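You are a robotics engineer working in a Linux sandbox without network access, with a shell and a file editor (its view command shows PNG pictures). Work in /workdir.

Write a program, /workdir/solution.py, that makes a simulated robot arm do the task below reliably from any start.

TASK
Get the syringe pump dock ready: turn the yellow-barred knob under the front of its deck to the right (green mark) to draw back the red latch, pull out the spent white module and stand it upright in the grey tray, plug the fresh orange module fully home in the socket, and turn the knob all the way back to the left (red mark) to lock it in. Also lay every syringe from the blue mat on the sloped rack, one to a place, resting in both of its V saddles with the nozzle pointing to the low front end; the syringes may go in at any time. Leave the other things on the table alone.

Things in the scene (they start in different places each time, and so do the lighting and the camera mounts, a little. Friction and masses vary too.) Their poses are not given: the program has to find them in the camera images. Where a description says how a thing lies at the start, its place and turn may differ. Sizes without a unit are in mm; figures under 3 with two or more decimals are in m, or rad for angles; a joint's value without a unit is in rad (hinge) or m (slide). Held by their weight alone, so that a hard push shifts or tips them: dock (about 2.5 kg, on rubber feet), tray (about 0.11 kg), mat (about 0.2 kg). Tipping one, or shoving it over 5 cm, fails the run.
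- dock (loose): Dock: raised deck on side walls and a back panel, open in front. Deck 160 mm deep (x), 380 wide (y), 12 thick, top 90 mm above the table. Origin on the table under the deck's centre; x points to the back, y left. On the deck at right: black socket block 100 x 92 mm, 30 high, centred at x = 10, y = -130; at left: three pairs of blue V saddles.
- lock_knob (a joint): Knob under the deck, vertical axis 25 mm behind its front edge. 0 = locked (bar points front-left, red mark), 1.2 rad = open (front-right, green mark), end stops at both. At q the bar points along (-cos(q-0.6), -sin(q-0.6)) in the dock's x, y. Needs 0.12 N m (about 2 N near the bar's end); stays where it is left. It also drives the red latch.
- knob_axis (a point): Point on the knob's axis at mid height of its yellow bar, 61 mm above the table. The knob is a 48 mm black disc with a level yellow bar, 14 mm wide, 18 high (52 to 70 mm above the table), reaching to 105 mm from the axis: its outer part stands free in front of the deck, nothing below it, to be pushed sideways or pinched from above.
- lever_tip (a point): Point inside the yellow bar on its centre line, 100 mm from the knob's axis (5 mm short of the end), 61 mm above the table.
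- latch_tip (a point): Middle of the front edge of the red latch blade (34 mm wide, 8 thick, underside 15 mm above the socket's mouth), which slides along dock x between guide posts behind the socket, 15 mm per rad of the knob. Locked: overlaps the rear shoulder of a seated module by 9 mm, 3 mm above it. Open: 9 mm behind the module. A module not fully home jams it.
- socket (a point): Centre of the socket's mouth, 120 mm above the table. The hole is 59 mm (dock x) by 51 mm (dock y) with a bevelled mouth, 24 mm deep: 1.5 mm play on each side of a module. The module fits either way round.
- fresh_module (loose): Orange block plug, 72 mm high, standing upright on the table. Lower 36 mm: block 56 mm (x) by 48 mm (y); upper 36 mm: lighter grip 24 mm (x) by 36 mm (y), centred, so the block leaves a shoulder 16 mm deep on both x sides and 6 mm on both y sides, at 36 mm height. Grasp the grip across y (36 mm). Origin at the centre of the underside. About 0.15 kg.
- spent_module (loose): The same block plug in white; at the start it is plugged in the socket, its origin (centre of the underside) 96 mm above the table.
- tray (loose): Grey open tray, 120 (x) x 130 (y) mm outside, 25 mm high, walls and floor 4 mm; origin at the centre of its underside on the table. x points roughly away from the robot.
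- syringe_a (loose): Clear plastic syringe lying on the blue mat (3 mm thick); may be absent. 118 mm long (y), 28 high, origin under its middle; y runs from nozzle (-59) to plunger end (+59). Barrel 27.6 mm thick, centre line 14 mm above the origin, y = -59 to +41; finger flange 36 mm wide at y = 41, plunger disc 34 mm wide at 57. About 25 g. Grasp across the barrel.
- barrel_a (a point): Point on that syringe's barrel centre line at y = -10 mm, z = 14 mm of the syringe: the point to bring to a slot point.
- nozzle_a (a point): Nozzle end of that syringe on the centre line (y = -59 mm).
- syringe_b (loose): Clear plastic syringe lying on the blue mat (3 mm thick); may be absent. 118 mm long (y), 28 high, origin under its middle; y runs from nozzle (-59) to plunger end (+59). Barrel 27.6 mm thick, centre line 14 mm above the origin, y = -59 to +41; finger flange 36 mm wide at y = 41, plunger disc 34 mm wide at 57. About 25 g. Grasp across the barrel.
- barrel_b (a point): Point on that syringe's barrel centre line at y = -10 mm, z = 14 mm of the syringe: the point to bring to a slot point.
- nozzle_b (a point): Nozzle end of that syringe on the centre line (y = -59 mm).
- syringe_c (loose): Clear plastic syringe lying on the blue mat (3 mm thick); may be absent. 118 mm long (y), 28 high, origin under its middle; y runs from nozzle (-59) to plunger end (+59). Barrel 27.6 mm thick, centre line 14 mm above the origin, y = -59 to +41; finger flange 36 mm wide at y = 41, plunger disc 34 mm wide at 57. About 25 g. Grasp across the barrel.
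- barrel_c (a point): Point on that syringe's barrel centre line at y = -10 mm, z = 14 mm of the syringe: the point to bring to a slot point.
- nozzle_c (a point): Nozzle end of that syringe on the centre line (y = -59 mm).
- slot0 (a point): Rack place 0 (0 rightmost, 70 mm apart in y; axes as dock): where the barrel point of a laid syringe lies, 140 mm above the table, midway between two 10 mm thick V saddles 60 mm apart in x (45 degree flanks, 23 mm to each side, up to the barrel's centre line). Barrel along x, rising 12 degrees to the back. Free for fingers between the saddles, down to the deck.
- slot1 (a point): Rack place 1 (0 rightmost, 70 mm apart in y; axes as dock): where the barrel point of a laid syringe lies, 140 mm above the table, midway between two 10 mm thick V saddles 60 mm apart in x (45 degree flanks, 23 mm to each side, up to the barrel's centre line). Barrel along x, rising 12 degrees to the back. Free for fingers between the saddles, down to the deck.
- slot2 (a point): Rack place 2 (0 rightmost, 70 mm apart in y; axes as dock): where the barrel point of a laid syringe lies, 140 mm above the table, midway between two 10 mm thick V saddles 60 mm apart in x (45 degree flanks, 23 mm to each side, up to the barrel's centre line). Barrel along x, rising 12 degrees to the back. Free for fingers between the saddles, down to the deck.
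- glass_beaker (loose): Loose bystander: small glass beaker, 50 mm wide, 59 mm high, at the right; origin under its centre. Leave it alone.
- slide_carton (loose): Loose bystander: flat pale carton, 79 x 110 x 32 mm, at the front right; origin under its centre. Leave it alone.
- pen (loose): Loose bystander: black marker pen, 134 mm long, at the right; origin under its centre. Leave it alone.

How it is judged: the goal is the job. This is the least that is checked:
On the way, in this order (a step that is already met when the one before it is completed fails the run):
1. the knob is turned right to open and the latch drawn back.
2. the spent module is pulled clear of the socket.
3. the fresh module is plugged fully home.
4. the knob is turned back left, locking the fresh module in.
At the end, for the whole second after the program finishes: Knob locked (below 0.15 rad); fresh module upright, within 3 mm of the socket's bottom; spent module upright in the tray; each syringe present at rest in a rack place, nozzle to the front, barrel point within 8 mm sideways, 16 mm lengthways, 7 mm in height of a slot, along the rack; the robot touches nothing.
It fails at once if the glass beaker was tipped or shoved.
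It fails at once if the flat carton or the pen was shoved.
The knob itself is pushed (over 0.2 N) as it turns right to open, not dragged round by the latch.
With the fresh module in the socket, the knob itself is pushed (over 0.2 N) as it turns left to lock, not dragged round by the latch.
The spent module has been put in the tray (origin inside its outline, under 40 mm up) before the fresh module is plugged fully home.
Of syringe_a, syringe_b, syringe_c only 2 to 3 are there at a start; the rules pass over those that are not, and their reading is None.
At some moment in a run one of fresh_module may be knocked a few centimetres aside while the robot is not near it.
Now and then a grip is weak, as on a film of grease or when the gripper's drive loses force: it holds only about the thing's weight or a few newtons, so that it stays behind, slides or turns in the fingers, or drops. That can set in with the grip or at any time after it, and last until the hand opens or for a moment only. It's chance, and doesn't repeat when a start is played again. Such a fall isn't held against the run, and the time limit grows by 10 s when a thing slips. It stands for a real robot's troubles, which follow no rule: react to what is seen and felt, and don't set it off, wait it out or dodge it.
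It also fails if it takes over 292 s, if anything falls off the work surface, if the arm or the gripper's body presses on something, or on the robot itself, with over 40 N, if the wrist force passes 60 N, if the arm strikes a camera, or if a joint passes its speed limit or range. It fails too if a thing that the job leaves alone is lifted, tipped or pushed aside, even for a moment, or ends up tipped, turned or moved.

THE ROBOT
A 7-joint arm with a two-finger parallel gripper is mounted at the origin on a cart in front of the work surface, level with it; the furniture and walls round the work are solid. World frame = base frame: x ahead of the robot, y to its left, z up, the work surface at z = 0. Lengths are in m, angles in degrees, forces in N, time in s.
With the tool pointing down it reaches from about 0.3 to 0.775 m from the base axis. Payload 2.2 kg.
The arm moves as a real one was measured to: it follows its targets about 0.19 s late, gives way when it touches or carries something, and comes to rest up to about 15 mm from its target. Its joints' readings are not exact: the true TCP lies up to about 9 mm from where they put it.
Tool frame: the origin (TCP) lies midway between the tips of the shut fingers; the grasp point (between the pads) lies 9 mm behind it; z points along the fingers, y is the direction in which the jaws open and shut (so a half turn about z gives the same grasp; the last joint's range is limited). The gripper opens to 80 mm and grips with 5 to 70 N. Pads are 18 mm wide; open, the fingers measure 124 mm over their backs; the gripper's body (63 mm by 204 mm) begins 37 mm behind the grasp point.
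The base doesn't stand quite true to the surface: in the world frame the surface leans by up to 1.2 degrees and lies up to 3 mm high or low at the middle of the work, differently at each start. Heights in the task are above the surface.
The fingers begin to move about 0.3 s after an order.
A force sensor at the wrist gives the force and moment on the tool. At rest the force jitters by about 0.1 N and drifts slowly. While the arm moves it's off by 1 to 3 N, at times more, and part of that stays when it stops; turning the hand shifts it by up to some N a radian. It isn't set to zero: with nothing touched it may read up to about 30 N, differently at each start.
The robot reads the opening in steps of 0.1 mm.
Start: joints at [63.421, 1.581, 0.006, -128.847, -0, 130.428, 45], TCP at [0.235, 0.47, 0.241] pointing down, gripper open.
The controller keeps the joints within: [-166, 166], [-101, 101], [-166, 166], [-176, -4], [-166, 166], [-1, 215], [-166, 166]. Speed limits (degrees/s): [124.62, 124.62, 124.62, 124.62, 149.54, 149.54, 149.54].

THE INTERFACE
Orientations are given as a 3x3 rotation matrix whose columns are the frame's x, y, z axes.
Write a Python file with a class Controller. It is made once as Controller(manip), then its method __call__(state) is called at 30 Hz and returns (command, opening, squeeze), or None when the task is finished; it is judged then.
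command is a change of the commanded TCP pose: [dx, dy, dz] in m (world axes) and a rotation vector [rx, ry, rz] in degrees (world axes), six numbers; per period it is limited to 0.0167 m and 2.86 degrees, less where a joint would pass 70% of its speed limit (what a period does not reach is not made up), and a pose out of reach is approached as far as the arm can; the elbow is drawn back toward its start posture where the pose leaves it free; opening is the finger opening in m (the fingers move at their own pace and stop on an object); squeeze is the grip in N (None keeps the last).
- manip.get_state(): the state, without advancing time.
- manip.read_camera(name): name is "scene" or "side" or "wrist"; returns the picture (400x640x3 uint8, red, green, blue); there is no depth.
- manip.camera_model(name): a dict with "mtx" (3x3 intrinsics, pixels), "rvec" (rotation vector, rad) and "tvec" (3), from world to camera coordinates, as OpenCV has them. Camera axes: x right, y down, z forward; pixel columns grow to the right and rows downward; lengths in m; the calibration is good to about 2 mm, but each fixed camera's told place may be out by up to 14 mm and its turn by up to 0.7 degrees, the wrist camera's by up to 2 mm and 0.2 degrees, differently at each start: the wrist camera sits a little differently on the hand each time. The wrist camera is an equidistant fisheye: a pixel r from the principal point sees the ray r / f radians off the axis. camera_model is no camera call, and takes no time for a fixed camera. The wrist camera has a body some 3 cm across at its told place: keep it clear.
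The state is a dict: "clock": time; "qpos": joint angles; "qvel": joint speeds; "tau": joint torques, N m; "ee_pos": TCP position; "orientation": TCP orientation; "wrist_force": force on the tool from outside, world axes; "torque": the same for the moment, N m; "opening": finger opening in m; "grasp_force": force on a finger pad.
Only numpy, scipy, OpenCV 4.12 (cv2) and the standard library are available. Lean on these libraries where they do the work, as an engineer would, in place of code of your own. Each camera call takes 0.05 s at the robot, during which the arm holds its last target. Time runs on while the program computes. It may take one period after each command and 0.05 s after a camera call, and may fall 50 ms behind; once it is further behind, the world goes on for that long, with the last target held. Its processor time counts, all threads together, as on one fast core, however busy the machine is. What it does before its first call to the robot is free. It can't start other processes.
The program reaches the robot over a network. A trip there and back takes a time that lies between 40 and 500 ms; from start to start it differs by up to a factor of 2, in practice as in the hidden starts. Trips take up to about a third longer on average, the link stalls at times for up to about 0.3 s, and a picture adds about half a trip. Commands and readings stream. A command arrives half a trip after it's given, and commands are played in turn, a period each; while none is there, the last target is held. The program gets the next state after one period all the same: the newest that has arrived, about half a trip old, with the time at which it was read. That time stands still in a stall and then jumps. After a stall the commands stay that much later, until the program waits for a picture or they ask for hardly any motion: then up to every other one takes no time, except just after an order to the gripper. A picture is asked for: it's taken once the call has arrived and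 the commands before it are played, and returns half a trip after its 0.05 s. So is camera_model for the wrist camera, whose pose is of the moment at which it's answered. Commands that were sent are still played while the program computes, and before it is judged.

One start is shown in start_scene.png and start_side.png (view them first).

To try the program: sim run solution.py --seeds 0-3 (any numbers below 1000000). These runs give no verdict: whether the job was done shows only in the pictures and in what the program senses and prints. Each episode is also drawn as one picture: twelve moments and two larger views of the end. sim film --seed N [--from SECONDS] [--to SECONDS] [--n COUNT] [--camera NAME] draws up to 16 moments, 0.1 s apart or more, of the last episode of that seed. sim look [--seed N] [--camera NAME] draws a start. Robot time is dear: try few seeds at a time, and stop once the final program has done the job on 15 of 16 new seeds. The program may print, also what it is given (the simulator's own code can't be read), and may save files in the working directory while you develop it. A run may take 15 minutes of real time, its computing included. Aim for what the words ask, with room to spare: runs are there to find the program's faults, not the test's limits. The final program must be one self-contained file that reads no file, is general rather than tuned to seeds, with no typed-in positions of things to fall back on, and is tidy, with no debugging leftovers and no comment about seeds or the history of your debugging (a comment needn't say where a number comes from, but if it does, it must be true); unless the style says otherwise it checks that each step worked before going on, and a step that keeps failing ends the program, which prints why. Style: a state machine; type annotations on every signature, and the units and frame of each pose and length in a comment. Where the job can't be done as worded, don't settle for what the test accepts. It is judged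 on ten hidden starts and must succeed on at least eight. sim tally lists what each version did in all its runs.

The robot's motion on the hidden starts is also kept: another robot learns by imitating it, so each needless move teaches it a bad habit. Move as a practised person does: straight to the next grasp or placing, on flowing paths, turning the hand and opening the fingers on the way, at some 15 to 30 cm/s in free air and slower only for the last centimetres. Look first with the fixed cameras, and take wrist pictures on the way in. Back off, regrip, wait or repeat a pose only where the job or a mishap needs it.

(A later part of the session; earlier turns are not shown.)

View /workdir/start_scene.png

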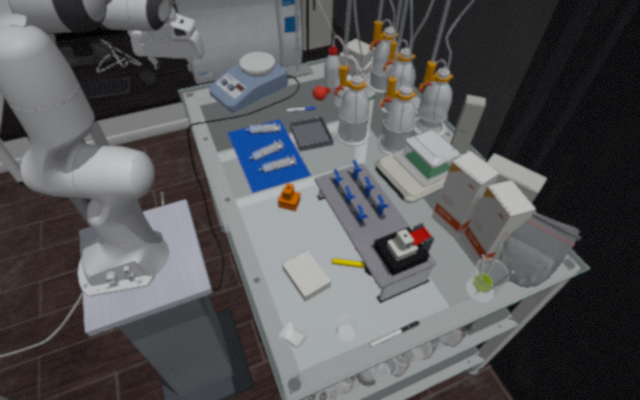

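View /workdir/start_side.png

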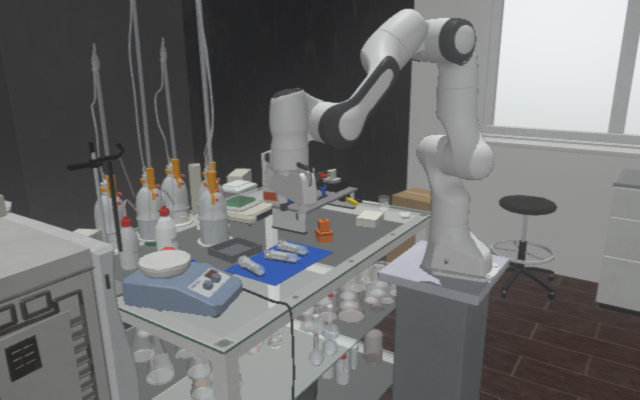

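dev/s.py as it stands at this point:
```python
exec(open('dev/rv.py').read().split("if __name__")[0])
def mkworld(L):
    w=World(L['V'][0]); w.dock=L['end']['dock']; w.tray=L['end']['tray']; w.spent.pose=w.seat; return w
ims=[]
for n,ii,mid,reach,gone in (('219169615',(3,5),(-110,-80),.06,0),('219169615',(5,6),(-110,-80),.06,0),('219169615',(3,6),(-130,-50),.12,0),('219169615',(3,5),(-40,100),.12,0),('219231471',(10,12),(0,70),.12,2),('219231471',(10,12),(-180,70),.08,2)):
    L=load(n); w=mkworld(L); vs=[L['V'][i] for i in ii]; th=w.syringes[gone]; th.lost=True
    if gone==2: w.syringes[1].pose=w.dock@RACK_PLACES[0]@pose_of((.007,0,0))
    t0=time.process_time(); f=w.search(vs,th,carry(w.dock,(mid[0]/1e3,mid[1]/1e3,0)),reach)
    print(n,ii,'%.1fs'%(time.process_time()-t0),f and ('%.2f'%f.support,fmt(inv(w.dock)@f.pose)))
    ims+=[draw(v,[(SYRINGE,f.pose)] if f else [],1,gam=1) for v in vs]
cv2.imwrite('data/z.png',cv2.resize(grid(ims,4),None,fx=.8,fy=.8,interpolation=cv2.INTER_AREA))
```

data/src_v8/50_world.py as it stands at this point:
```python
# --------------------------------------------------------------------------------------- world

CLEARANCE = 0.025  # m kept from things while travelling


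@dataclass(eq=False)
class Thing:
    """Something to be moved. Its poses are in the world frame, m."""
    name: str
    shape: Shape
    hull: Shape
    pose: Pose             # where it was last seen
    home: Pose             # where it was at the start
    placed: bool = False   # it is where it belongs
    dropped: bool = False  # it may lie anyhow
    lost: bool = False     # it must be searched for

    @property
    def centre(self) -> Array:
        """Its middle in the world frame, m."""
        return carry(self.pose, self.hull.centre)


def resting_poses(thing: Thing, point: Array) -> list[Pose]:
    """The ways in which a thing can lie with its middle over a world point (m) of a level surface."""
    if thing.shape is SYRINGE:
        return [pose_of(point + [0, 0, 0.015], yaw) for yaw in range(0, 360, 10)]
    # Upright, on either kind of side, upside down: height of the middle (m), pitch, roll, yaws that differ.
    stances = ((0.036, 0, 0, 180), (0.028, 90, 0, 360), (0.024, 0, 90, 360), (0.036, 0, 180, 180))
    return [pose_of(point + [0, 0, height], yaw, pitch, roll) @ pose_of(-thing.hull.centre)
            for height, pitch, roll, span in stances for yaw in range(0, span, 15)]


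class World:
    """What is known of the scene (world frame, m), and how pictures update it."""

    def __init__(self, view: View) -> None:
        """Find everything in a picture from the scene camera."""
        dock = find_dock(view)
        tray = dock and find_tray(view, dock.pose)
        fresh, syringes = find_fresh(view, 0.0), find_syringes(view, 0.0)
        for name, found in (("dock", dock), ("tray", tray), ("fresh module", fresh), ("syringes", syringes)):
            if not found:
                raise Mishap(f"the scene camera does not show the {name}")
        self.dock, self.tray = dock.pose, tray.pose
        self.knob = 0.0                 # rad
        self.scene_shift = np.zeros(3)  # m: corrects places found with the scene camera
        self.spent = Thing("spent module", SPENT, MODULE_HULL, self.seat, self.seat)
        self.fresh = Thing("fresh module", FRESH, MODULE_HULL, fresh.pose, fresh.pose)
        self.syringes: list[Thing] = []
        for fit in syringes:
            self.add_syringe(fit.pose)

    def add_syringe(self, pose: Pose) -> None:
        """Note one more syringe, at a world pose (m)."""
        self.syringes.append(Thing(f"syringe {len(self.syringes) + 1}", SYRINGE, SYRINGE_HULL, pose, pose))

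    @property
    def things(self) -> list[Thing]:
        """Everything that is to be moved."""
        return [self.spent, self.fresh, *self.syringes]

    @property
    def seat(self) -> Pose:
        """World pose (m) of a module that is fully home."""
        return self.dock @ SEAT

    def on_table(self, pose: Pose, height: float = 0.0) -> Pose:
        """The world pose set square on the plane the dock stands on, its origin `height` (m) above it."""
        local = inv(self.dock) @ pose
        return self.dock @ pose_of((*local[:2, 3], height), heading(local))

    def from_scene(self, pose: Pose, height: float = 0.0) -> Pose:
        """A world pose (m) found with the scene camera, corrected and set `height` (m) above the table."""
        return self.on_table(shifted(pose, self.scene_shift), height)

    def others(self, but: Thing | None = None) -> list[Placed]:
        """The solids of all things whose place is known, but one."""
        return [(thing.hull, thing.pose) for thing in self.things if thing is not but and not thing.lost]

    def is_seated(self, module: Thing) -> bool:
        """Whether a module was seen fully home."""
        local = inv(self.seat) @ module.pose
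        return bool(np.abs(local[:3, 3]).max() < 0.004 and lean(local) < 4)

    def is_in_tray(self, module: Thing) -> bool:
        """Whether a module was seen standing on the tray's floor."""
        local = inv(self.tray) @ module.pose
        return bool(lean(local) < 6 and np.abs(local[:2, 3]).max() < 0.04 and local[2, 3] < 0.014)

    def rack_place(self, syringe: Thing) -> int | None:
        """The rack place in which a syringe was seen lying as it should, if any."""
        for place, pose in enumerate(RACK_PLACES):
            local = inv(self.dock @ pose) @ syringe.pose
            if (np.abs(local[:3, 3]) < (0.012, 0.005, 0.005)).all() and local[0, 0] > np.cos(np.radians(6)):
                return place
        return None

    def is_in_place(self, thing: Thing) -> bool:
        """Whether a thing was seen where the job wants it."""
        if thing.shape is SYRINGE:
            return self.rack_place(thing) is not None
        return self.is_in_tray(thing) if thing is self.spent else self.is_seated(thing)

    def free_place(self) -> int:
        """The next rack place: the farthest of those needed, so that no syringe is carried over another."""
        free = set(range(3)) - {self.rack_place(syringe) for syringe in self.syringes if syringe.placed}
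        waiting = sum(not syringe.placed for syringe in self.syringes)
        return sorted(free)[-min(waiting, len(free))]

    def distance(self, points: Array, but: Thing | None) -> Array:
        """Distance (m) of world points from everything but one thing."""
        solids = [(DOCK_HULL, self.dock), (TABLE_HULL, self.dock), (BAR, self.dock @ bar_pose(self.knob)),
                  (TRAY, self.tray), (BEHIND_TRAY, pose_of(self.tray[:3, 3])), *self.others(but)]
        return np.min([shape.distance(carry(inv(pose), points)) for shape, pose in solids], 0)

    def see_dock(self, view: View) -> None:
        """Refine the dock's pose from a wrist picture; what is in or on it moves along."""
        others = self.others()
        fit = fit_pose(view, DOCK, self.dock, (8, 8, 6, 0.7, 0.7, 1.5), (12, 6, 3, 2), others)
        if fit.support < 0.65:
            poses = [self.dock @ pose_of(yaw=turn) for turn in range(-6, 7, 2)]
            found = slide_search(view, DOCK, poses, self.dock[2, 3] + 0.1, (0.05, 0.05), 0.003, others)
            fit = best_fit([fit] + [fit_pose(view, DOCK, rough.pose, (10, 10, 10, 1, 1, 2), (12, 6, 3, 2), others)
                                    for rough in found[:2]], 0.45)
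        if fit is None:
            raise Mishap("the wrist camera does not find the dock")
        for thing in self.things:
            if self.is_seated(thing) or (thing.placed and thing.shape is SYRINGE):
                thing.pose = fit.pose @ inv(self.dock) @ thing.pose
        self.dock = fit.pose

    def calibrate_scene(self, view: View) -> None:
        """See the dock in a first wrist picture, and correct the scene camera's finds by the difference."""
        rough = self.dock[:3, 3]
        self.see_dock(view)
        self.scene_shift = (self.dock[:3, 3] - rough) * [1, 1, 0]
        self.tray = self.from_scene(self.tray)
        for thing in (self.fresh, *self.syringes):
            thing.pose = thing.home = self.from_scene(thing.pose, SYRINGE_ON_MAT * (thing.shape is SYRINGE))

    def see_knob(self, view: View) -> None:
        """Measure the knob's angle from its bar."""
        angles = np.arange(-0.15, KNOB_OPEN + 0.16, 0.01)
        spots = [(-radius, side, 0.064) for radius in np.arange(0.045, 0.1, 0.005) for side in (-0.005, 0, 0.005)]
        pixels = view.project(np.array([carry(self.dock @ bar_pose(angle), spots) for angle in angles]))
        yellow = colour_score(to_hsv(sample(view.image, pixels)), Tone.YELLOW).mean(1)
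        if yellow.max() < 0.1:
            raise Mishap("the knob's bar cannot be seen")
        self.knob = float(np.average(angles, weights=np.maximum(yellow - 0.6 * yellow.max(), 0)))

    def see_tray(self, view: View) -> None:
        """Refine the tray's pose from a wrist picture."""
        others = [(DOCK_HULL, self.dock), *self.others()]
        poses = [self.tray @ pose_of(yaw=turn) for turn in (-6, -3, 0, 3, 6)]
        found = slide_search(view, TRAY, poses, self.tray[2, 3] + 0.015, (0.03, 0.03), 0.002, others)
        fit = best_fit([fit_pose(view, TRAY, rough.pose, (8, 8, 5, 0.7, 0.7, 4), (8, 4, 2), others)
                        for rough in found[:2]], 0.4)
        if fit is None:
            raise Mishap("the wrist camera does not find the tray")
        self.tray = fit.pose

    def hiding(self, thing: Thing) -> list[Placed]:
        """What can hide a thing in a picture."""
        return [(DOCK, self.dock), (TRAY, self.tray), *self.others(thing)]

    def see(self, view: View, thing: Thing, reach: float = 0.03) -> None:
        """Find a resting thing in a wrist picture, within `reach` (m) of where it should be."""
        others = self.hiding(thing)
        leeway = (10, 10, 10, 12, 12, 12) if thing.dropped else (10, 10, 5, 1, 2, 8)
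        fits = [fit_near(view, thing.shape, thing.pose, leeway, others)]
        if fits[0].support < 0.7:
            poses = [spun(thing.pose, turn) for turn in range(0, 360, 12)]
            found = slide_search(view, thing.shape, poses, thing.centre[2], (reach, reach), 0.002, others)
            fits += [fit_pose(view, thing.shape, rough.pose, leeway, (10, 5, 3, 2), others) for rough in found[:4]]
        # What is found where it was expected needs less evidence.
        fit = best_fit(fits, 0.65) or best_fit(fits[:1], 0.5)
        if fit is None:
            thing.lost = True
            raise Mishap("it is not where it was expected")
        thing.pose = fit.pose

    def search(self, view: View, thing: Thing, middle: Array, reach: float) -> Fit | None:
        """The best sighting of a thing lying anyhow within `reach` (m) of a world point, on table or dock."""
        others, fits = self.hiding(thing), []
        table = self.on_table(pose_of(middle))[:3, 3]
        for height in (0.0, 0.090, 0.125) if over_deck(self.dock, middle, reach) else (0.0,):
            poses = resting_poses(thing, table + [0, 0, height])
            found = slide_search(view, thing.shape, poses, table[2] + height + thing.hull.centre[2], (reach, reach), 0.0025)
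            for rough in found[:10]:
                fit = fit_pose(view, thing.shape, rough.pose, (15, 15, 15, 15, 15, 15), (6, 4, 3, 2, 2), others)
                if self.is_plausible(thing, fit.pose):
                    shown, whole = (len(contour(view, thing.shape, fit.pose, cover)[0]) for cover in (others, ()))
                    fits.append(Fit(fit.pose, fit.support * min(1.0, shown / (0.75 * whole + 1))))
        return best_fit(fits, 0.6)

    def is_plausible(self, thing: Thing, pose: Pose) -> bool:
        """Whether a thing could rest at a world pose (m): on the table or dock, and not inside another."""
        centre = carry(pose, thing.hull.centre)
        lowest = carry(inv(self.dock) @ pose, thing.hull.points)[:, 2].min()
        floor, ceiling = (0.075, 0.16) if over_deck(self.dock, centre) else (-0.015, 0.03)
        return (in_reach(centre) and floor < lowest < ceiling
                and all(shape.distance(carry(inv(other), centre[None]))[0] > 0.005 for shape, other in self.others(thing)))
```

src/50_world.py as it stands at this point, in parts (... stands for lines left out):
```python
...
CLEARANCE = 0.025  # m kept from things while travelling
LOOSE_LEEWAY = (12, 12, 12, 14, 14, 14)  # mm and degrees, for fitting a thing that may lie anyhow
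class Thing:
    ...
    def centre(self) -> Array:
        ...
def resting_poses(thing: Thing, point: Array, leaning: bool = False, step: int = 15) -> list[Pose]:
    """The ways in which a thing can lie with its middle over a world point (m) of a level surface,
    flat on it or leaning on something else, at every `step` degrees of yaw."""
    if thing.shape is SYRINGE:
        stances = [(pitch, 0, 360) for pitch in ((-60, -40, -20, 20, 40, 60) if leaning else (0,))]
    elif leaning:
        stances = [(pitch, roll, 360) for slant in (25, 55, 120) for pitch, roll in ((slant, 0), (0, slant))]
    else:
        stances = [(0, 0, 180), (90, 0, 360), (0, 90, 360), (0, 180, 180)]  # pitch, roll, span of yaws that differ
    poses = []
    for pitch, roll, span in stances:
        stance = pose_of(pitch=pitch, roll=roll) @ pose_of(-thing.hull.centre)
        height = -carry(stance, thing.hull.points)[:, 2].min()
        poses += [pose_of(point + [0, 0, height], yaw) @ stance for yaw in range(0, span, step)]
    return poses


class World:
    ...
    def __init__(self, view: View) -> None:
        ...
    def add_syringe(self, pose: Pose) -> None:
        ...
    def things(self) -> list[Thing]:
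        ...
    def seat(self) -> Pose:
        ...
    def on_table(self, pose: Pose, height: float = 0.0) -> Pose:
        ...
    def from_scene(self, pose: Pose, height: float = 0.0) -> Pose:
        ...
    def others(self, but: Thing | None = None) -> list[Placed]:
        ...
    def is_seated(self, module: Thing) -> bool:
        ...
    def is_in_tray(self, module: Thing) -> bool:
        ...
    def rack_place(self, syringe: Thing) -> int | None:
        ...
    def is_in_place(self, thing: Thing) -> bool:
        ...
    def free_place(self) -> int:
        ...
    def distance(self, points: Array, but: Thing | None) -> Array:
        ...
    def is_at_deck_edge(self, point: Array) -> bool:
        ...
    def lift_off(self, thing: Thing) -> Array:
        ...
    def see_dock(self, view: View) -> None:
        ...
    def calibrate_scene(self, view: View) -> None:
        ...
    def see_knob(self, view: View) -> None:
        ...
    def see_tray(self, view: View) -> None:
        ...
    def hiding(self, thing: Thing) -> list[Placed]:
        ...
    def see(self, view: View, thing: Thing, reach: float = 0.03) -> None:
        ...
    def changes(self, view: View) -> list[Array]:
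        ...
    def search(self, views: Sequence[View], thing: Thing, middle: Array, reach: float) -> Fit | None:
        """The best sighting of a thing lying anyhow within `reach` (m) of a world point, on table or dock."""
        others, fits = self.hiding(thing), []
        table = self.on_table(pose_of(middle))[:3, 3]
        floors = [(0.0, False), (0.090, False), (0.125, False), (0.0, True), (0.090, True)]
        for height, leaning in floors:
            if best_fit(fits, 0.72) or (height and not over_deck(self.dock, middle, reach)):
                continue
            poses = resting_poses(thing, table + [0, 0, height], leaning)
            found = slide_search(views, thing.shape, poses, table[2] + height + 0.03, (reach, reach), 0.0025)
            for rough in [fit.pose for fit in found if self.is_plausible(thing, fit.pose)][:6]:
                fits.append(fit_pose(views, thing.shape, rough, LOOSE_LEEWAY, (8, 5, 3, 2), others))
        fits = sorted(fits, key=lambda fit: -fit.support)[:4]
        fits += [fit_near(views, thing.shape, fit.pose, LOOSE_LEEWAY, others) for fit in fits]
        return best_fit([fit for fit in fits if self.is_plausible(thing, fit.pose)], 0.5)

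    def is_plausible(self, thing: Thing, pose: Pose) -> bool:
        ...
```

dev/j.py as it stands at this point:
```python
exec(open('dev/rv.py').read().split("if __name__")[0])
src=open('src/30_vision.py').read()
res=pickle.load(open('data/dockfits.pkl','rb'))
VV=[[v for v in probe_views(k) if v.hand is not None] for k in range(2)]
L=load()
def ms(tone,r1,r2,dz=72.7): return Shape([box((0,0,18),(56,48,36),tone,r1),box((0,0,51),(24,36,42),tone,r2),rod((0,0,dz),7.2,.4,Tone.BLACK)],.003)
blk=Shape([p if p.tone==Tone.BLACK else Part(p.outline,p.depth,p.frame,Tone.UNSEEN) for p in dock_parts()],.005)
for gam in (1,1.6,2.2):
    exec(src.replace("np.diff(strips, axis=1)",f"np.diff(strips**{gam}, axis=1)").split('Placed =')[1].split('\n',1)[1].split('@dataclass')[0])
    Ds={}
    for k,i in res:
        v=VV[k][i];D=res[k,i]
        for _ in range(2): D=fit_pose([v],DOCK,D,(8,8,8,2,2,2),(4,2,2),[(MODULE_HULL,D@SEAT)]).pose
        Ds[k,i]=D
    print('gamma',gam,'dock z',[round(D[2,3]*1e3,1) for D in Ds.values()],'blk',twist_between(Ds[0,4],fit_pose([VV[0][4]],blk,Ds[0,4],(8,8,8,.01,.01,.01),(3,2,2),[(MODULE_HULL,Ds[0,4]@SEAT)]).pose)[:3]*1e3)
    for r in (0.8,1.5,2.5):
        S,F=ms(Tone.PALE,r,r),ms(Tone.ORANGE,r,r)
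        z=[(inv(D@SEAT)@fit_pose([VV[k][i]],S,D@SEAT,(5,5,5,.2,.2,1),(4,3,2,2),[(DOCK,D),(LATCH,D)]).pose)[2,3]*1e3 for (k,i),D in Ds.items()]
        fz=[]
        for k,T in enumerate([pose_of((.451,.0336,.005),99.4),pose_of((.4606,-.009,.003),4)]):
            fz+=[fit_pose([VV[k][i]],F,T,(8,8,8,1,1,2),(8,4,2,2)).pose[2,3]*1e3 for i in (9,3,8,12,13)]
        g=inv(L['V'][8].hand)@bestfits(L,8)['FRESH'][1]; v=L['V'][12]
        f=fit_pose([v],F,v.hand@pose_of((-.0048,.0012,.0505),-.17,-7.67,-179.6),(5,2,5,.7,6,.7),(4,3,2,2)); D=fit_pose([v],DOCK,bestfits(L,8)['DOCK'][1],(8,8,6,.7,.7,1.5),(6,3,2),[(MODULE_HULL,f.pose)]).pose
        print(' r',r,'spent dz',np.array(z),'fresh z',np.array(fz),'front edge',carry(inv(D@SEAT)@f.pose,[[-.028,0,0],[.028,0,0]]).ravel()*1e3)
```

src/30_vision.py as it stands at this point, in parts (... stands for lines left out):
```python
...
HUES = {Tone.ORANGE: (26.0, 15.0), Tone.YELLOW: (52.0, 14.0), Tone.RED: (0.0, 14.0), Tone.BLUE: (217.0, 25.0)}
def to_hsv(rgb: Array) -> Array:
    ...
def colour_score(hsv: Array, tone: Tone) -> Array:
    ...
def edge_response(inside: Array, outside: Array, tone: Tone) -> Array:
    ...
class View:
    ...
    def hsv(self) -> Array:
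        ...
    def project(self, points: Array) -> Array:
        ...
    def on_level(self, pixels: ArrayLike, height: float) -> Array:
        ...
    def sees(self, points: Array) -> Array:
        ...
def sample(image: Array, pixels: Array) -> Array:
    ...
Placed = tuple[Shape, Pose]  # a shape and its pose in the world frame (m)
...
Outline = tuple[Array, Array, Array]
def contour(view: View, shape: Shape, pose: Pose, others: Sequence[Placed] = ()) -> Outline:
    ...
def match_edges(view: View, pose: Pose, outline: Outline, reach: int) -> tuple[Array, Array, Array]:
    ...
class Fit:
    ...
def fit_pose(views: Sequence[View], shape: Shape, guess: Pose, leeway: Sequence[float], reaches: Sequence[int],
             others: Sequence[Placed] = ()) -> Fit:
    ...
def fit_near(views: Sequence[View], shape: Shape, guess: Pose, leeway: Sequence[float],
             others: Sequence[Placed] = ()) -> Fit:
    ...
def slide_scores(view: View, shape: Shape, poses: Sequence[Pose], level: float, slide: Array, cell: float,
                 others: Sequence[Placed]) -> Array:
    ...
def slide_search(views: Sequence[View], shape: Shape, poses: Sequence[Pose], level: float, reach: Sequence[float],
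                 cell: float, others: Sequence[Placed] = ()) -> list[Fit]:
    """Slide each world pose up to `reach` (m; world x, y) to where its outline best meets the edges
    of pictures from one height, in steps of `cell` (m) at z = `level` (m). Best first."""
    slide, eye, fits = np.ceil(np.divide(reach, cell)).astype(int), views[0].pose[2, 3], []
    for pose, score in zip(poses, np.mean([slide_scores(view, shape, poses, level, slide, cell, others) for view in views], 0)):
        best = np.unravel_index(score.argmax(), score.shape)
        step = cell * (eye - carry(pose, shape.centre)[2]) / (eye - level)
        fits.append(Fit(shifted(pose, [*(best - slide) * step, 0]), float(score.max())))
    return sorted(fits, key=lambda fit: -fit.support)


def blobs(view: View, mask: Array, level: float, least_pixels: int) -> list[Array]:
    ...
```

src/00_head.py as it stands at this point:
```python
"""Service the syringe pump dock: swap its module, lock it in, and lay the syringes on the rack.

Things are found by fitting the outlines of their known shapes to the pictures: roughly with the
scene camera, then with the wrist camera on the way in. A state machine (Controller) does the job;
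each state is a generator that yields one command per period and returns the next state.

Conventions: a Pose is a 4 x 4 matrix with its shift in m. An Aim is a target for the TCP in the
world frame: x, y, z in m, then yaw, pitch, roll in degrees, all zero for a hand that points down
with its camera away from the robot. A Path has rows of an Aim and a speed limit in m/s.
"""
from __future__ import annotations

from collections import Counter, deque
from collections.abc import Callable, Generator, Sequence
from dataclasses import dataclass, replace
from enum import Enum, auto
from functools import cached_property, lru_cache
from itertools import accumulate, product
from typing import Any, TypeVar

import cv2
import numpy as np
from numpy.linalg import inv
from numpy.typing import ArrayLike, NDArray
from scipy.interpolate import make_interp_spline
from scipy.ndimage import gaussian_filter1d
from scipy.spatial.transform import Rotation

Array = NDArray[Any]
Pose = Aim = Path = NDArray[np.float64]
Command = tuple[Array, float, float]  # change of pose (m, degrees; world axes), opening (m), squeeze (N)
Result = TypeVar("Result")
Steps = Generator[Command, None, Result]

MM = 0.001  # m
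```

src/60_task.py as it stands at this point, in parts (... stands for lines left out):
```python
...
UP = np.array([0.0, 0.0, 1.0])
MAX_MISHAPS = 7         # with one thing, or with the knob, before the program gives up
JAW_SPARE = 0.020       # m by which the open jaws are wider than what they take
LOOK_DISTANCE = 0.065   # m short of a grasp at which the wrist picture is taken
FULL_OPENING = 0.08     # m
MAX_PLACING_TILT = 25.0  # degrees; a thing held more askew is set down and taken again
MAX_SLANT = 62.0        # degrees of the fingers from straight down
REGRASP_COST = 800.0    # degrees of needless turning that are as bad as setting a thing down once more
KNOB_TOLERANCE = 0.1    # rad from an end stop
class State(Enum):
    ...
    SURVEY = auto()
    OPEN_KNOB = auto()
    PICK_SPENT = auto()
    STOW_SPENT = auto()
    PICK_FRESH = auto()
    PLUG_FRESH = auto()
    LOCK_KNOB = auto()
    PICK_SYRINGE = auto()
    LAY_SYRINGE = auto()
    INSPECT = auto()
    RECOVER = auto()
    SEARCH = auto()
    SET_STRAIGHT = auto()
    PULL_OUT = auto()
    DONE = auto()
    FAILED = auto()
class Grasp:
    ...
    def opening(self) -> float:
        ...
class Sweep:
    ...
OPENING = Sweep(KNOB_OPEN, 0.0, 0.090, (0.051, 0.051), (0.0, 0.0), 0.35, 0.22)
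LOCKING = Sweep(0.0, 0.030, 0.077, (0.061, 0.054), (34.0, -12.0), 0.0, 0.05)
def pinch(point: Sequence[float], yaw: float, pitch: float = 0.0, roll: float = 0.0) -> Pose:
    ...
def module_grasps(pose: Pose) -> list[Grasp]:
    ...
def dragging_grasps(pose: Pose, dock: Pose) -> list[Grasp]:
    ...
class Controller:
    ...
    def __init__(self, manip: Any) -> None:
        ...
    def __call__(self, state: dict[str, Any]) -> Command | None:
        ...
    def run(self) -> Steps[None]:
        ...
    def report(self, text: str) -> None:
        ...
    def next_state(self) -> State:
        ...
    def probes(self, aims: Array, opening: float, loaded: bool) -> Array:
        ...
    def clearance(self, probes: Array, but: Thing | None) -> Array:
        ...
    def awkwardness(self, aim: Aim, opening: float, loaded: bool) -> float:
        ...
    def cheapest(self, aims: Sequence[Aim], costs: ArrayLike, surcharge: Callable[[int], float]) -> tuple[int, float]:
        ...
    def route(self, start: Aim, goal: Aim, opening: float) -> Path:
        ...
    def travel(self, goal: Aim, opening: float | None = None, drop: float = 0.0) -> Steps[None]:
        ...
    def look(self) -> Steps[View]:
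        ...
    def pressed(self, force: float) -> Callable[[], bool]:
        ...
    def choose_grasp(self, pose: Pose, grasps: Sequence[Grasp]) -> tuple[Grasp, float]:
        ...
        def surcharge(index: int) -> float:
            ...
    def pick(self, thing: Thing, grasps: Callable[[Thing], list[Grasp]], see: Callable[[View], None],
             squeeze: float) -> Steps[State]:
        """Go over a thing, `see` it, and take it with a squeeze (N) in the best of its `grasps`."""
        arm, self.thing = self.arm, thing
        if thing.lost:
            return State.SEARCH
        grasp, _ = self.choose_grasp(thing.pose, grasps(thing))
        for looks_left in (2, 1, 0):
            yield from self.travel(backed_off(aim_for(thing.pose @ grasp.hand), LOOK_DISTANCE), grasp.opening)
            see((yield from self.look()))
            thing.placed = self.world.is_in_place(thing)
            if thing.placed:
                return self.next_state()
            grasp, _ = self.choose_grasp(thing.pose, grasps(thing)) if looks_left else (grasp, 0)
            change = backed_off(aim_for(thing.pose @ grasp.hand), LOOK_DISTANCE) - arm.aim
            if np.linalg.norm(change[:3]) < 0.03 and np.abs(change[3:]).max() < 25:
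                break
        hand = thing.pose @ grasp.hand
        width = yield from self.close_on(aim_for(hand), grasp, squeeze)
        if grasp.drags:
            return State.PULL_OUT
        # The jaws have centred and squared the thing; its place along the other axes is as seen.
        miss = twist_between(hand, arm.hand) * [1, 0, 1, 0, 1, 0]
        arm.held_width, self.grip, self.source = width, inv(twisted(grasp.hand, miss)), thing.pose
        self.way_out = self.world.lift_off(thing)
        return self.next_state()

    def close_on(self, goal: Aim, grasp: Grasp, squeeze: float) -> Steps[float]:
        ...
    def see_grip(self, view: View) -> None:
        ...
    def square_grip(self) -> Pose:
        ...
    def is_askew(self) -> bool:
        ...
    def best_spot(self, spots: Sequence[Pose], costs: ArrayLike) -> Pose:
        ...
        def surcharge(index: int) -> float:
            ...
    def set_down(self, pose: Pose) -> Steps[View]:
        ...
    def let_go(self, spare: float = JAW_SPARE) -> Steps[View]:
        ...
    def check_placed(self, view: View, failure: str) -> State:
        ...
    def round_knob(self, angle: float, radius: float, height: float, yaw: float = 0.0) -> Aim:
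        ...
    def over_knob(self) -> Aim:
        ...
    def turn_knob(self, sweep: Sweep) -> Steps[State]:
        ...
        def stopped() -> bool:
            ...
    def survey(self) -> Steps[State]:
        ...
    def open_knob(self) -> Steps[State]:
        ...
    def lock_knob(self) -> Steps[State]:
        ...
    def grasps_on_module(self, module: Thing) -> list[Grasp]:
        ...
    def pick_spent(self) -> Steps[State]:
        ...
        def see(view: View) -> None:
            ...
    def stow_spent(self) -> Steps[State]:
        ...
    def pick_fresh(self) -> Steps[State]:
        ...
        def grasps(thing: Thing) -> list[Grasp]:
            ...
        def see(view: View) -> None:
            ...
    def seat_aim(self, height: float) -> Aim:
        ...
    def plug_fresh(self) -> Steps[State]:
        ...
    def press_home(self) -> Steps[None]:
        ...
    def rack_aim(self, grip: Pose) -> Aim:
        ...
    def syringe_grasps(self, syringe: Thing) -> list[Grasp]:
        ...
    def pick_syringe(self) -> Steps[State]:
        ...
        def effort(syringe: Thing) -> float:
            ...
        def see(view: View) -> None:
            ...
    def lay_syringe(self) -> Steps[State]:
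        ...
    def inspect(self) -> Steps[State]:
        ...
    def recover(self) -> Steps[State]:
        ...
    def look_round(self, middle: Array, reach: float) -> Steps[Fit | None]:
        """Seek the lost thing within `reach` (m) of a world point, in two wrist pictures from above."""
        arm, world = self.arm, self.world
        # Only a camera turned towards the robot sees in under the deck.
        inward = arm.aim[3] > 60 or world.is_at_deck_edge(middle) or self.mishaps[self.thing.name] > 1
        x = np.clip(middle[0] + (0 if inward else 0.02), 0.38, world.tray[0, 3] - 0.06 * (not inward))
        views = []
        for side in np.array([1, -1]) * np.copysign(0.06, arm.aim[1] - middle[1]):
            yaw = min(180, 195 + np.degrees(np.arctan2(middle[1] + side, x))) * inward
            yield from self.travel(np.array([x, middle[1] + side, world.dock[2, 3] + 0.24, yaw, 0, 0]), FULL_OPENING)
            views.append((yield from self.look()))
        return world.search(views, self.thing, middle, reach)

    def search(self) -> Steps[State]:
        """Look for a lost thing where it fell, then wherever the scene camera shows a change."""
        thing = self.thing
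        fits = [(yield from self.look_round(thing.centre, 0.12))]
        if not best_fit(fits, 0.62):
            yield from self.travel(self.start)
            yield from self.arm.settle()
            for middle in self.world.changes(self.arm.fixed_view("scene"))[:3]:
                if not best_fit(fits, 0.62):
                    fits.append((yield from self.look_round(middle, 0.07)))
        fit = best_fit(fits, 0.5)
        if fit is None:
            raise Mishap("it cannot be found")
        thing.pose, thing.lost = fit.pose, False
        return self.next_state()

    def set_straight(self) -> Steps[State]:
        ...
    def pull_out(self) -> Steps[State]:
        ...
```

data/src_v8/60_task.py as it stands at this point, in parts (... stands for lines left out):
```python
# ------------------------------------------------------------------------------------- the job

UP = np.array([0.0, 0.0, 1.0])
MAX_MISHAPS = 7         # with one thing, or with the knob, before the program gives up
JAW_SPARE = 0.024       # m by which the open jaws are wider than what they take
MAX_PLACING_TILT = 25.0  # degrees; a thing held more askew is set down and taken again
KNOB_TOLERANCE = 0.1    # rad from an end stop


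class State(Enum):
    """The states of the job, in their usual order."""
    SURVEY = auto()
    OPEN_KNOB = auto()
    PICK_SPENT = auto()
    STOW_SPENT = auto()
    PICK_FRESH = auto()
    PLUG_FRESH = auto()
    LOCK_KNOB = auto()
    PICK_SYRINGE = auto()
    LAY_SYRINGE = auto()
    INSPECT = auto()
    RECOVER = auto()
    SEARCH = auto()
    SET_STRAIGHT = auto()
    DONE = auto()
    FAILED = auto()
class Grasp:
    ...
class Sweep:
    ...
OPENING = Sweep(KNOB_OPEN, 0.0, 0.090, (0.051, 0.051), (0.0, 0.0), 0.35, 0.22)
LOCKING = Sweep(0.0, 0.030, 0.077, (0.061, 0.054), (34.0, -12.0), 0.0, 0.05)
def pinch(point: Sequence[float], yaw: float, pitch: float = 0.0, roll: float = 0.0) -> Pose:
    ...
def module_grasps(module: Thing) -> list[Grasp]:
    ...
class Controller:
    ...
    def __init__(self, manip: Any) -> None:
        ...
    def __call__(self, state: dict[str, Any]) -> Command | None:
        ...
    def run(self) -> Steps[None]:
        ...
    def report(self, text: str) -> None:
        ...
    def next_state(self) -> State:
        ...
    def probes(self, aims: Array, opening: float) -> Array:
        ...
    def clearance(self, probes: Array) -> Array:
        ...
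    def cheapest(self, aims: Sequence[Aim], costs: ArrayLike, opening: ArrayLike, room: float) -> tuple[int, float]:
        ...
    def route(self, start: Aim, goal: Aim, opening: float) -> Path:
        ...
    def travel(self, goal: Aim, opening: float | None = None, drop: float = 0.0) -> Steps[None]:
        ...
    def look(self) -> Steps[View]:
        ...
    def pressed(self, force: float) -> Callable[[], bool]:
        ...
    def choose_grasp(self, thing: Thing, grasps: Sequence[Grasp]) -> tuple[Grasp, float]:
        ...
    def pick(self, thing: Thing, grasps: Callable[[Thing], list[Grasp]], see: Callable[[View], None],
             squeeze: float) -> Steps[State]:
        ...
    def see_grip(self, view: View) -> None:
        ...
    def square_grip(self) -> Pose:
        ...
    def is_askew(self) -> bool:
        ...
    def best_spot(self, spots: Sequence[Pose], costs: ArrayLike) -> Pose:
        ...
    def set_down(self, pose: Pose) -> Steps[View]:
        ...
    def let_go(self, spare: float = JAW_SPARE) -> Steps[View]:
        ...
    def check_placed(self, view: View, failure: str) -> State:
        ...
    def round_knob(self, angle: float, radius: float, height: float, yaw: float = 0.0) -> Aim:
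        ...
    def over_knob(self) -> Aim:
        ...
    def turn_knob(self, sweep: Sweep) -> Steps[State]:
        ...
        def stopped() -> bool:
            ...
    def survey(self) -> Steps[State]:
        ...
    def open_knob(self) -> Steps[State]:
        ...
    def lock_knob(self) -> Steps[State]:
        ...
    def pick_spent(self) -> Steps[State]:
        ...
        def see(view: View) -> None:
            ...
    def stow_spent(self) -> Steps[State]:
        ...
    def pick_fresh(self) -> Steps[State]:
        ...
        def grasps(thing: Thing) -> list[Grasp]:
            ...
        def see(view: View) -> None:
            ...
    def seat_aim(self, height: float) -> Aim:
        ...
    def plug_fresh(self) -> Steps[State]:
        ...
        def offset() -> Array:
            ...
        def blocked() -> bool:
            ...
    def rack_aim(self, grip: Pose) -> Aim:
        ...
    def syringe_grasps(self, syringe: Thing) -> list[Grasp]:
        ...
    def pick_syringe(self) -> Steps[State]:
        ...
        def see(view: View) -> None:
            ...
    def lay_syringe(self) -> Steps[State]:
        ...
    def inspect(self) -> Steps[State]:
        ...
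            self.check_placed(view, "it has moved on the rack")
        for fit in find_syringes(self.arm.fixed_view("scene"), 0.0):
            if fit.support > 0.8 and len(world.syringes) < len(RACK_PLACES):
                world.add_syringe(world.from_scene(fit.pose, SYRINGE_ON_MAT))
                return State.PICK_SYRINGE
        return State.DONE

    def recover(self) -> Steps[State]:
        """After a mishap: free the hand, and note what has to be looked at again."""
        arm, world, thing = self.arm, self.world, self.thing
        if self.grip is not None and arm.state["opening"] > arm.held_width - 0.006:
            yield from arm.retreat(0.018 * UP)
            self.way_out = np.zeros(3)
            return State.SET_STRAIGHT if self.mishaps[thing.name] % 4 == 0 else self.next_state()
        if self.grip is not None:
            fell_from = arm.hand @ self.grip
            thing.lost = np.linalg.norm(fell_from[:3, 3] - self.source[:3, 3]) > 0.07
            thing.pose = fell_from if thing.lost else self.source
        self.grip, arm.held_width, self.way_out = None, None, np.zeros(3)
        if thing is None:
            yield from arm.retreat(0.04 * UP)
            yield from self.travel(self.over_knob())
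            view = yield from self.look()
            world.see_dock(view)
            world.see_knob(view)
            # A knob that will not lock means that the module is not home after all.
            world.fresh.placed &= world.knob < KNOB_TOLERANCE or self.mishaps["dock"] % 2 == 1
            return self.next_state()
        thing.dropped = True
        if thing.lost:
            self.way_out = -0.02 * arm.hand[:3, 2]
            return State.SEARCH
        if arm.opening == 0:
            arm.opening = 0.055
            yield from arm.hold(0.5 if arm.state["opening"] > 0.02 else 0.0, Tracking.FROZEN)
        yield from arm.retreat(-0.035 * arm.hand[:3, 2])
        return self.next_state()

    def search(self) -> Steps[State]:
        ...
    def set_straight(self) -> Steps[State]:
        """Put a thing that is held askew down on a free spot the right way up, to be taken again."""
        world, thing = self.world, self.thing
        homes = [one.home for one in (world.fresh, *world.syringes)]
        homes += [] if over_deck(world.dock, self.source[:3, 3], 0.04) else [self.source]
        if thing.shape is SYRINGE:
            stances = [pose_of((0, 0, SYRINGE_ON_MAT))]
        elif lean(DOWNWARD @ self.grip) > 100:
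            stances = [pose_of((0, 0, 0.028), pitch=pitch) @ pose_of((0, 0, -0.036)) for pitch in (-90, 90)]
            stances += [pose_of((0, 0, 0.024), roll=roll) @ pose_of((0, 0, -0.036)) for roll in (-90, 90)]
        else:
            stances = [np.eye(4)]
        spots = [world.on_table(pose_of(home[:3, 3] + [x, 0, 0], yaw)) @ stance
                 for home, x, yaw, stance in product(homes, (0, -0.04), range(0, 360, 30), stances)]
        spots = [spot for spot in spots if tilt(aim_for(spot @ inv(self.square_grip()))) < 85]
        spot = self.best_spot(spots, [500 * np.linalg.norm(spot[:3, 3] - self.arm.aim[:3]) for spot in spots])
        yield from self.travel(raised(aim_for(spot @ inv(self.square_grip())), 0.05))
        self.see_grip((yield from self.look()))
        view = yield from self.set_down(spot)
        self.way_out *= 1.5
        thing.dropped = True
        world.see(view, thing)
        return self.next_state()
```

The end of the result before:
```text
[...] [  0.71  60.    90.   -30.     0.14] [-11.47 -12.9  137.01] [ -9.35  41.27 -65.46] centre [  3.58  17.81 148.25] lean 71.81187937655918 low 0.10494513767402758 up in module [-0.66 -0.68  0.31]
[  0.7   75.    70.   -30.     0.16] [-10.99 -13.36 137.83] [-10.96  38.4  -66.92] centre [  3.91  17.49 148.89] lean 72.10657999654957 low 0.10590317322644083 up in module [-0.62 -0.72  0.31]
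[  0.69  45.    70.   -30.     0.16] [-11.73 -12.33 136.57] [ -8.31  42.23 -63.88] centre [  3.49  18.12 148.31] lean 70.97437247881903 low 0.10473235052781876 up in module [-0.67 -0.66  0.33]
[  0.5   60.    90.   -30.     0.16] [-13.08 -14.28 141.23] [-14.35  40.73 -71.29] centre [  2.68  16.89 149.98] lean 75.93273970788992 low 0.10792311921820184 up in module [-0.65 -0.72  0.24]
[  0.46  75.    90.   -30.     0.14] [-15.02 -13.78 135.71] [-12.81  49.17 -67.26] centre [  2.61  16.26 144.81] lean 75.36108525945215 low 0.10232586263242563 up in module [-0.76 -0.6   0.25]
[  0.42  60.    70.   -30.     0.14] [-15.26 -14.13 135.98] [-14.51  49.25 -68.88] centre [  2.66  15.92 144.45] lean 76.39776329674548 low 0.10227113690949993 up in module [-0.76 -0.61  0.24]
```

```bash
cd /workdir && python3 - <<'E'
exec(open('dev/edit.py').read())
sub('src/50_world.py',[
(("    if thing.shape is SYRINGE:\n        stances = [(pitch, 0, 360)","    return poses"),'''    if thing.shape is SYRINGE:  # pitch, turn about its own z axis, span of yaws that differ
        stances = [(pitch, 0, 360) for pitch in ((-60, -40, -20, 20, 40, 60) if leaning else (0,))]
    elif leaning:
        stances = list(product((25, 50, 75, 105, 145), (0, 45, 90, 135), [360]))
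    else:
        stances = [(0, 0, 180), (90, 0, 360), (90, 90, 360), (180, 0, 180)]
    poses = []
    for pitch, turn, span in stances:
        stance = pose_of(pitch=pitch) @ pose_of(yaw=turn) @ pose_of(-thing.hull.centre)
        height = -carry(stance, thing.hull.points)[:, 2].min()
        poses += [pose_of(point + [0, 0, height], yaw) @ stance for yaw in range(0, span, step)]
'''),
("(0.0, True), (0.090, True)]","(0.100, True), (0.0, True)]"),
("table + [0, 0, height], leaning)","table + [0, 0, height], leaning, 20 if leaning else 15)"),
("if self.is_plausible(thing, fit.pose)][:6]:","if self.is_plausible(thing, fit.pose)][:10 if leaning else 6]:"),
("fits.append(fit_pose(views, thing.shape, rough, LOOSE_LEEWAY, (8, 5, 3, 2), others))","fits.append(fit_pose(views, thing.shape, rough, LOOSE_LEEWAY, (12, 8, 5, 3, 2), others))"),
("if self.is_plausible(thing, fit.pose)], 0.5)","if self.is_plausible(thing, fit.pose)], 0.54)"),
])
sub('src/30_vision.py',[
("""    for pose, score in zip(poses, np.mean([slide_scores(view, shape, poses, level, slide, cell, others) for view in views], 0)):
""","""    scores = np.mean([slide_scores(view, shape, poses, level, slide, cell, others) for view in views], 0)
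    if len(views) > 1:  # pictures taken side by side disagree along y if the height is a little wrong
        scores = uniform_filter1d(scores, 3, axis=2)
    for pose, score in zip(poses, scores):
""")])
sub('src/30_vision.py',[
("""    scores = np.mean([slide_scores(view, shape, poses, level, slide, cell, others) for view in views], 0)
    if len(views) > 1:  # pictures taken side by side disagree along y if the height is a little wrong
        scores = uniform_filter1d(scores, 3, axis=2)
    for pose, score in zip(poses, scores):
""","""    scores = np.array([slide_scores(view, shape, poses, level, slide, cell, others) for view in views])
    if len(views) > 1:  # pictures taken side by side disagree along y if the height is a little wrong
        scores = 0.8 * maximum_filter1d(scores, 5, axis=3) + 0.2 * scores
    for pose, score in zip(poses, scores.mean(0)):
""")])
sub('src/00_head.py',[("import gaussian_filter1d","import gaussian_filter1d, maximum_filter1d")])
sub('src/60_task.py',[
("        fit = best_fit(fits, 0.5)\n        if fit is None:\n            raise Mishap(\"it cannot be found\")","        fit = best_fit(fits, 0.0)\n        if fit is None:\n            raise Mishap(\"it cannot be found\")"),
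("""        grasp, _ = self.choose_grasp(thing.pose, grasps(thing))
        for looks_left""","""        grasp, cost = self.choose_grasp(thing.pose, grasps(thing))
        if cost > HOPELESS_COST:
            thing.lost = True
            raise Mishap("there is no room to grasp it")
        for looks_left"""),
("KNOB_TOLERANCE = 0.1 ","HOPELESS_COST = 12000.0  # degrees; a grasp that costs more runs the hand into something\nKNOB_TOLERANCE = 0.1 "),
("world.dock[2, 3] + 0.24, yaw","world.dock[2, 3] + height, yaw"),
("        views = []\n        for side in","        views, height = [], 0.27 if over_deck(world.dock, middle) else 0.24\n        for side in"),
("        thing.dropped = True\n        if thing.lost:","        thing.lost |= isinstance(self.mishap, Collision) and thing.dropped\n        thing.dropped = True\n        if thing.lost and not isinstance(self.mishap, Collision):"),
])
E
grep -n "def recover" -A42 src/60_task.py; OMP_NUM_THREADS=1 python3 dev/s2.py | head -5;  OMP_NUM_THREADS=1 python3 dev/s.py
```

```text
619:    def recover(self) -> Steps[State]:
620-        """After a mishap: free the hand, and note what has to be looked at again."""
621-        arm, world, thing = self.arm, self.world, self.thing
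622-        if self.grip is not None and arm.state["opening"] > arm.held_width - 0.006:
623-            yield from arm.retreat(0.018 * UP)
624-            self.way_out = np.zeros(3)
625-            return State.SET_STRAIGHT if self.mishaps[thing.name] % 4 == 0 else self.next_state()
626-        if self.grip is not None:
627-            fell_from = arm.hand @ self.grip
628-            thing.lost = np.linalg.norm(fell_from[:3, 3] - self.source[:3, 3]) > 0.07
629-            thing.pose = fell_from if thing.lost else self.source
630-        self.grip, arm.held_width, self.way_out = None, None, np.zeros(3)
631-        if thing is None:
632-            yield from arm.retreat(0.04 * UP)
633-            yield from self.travel(self.over_knob())
634-            view = yield from self.look()
635-            world.see_dock(view)
636-            world.see_knob(view)
637-            # A knob that will not lock means that the module is not home after all.
638-            world.fresh.placed &= world.knob < KNOB_TOLERANCE or self.mishaps["dock"] % 2 == 1
639-            return self.next_state()
640-        thing.lost |= isinstance(self.mishap, Collision) and thing.dropped
641-        thing.dropped = True
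642-        if thing.lost and not isinstance(self.mishap, Collision):
643-            self.way_out = -0.02 * arm.hand[:3, 2]
644-            return State.SEARCH
645-        if arm.opening == 0:
646-            arm.opening = 0.055
647-            yield from arm.hold(0.5 if arm.state["opening"] > 0.02 else 0.0, Tracking.FROZEN)
648-        yield from arm.retreat(-0.035 * arm.hand[:3, 2])
649-        return self.next_state()
650-
651-    def look_round(self, middle: Array, reach: float) -> Steps[Fit | None]:
652-        """Seek the lost thing within `reach` (m) of a world point, in two wrist pictures from above."""
653-        arm, world = self.arm, self.world
654-        # Only a camera turned towards the robot sees in under the deck.
655-        inward = arm.aim[3] > 60 or world.is_at_deck_edge(middle) or self.mishaps[self.thing.name] > 1
656-        x = np.clip(middle[0] + (0 if inward else 0.02), 0.38, world.tray[0, 3] - 0.06 * (not inward))
657-        views, height = [], 0.27 if over_deck(world.dock, middle) else 0.24
658-        for side in np.array([1, -1]) * np.copysign(0.06, arm.aim[1] - middle[1]):
659-            yaw = min(180, 195 + np.degrees(np.arctan2(middle[1] + side, x))) * inward
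660-            yield from self.travel(np.array([x, middle[1] + side, world.dock[2, 3] + height, yaw, 0, 0]), FULL_OPENING)
661-            views.append((yield from self.look()))
221756875 (4, 5) 8.3s ('0.56', '[-17.2   22.71 179.41] [ 41.95   2.38 148.71]')
221756875 (7, 8) 7.5s ('0.71', '[-10.95 -13.37 137.85] [169.13 -38.57  66.87]')
222026063 (4, 5) 1.0s ('0.84', '[-114.08  190.42   24.21] [146.74  -0.56  89.2 ]')
222026063 (7, 8) 1.0s ('0.75', '[-112.9   190.27   22.9 ] [146.32   1.42  90.27]')
221756875 (7, 8) 7.2s ('0.55', '[-103.49  131.54   75.36] [-90.47   3.26 178.63]')
219169615 (3, 5) 5.4s ('0.77', '[-126.74  -48.98   50.47] [-33.56 -41.58 -18.8 ]')
219169615 (5, 6) 5.0s ('0.54', '[-130.65  -51.8    49.38] [-34.08 -41.08 -14.76]')
219169615 (3, 6) 5.9s ('0.68', '[-130.47  -50.91   45.55] [-34.97 -41.64  -6.7 ]')
219169615 (3, 5) 5.7s None
219231471 (10, 12) 5.3s ('0.60', '[-17.43  70.67 115.62] [ 0.67  8.16 -0.66]')
219231471 (10, 12) 3.0s None
```

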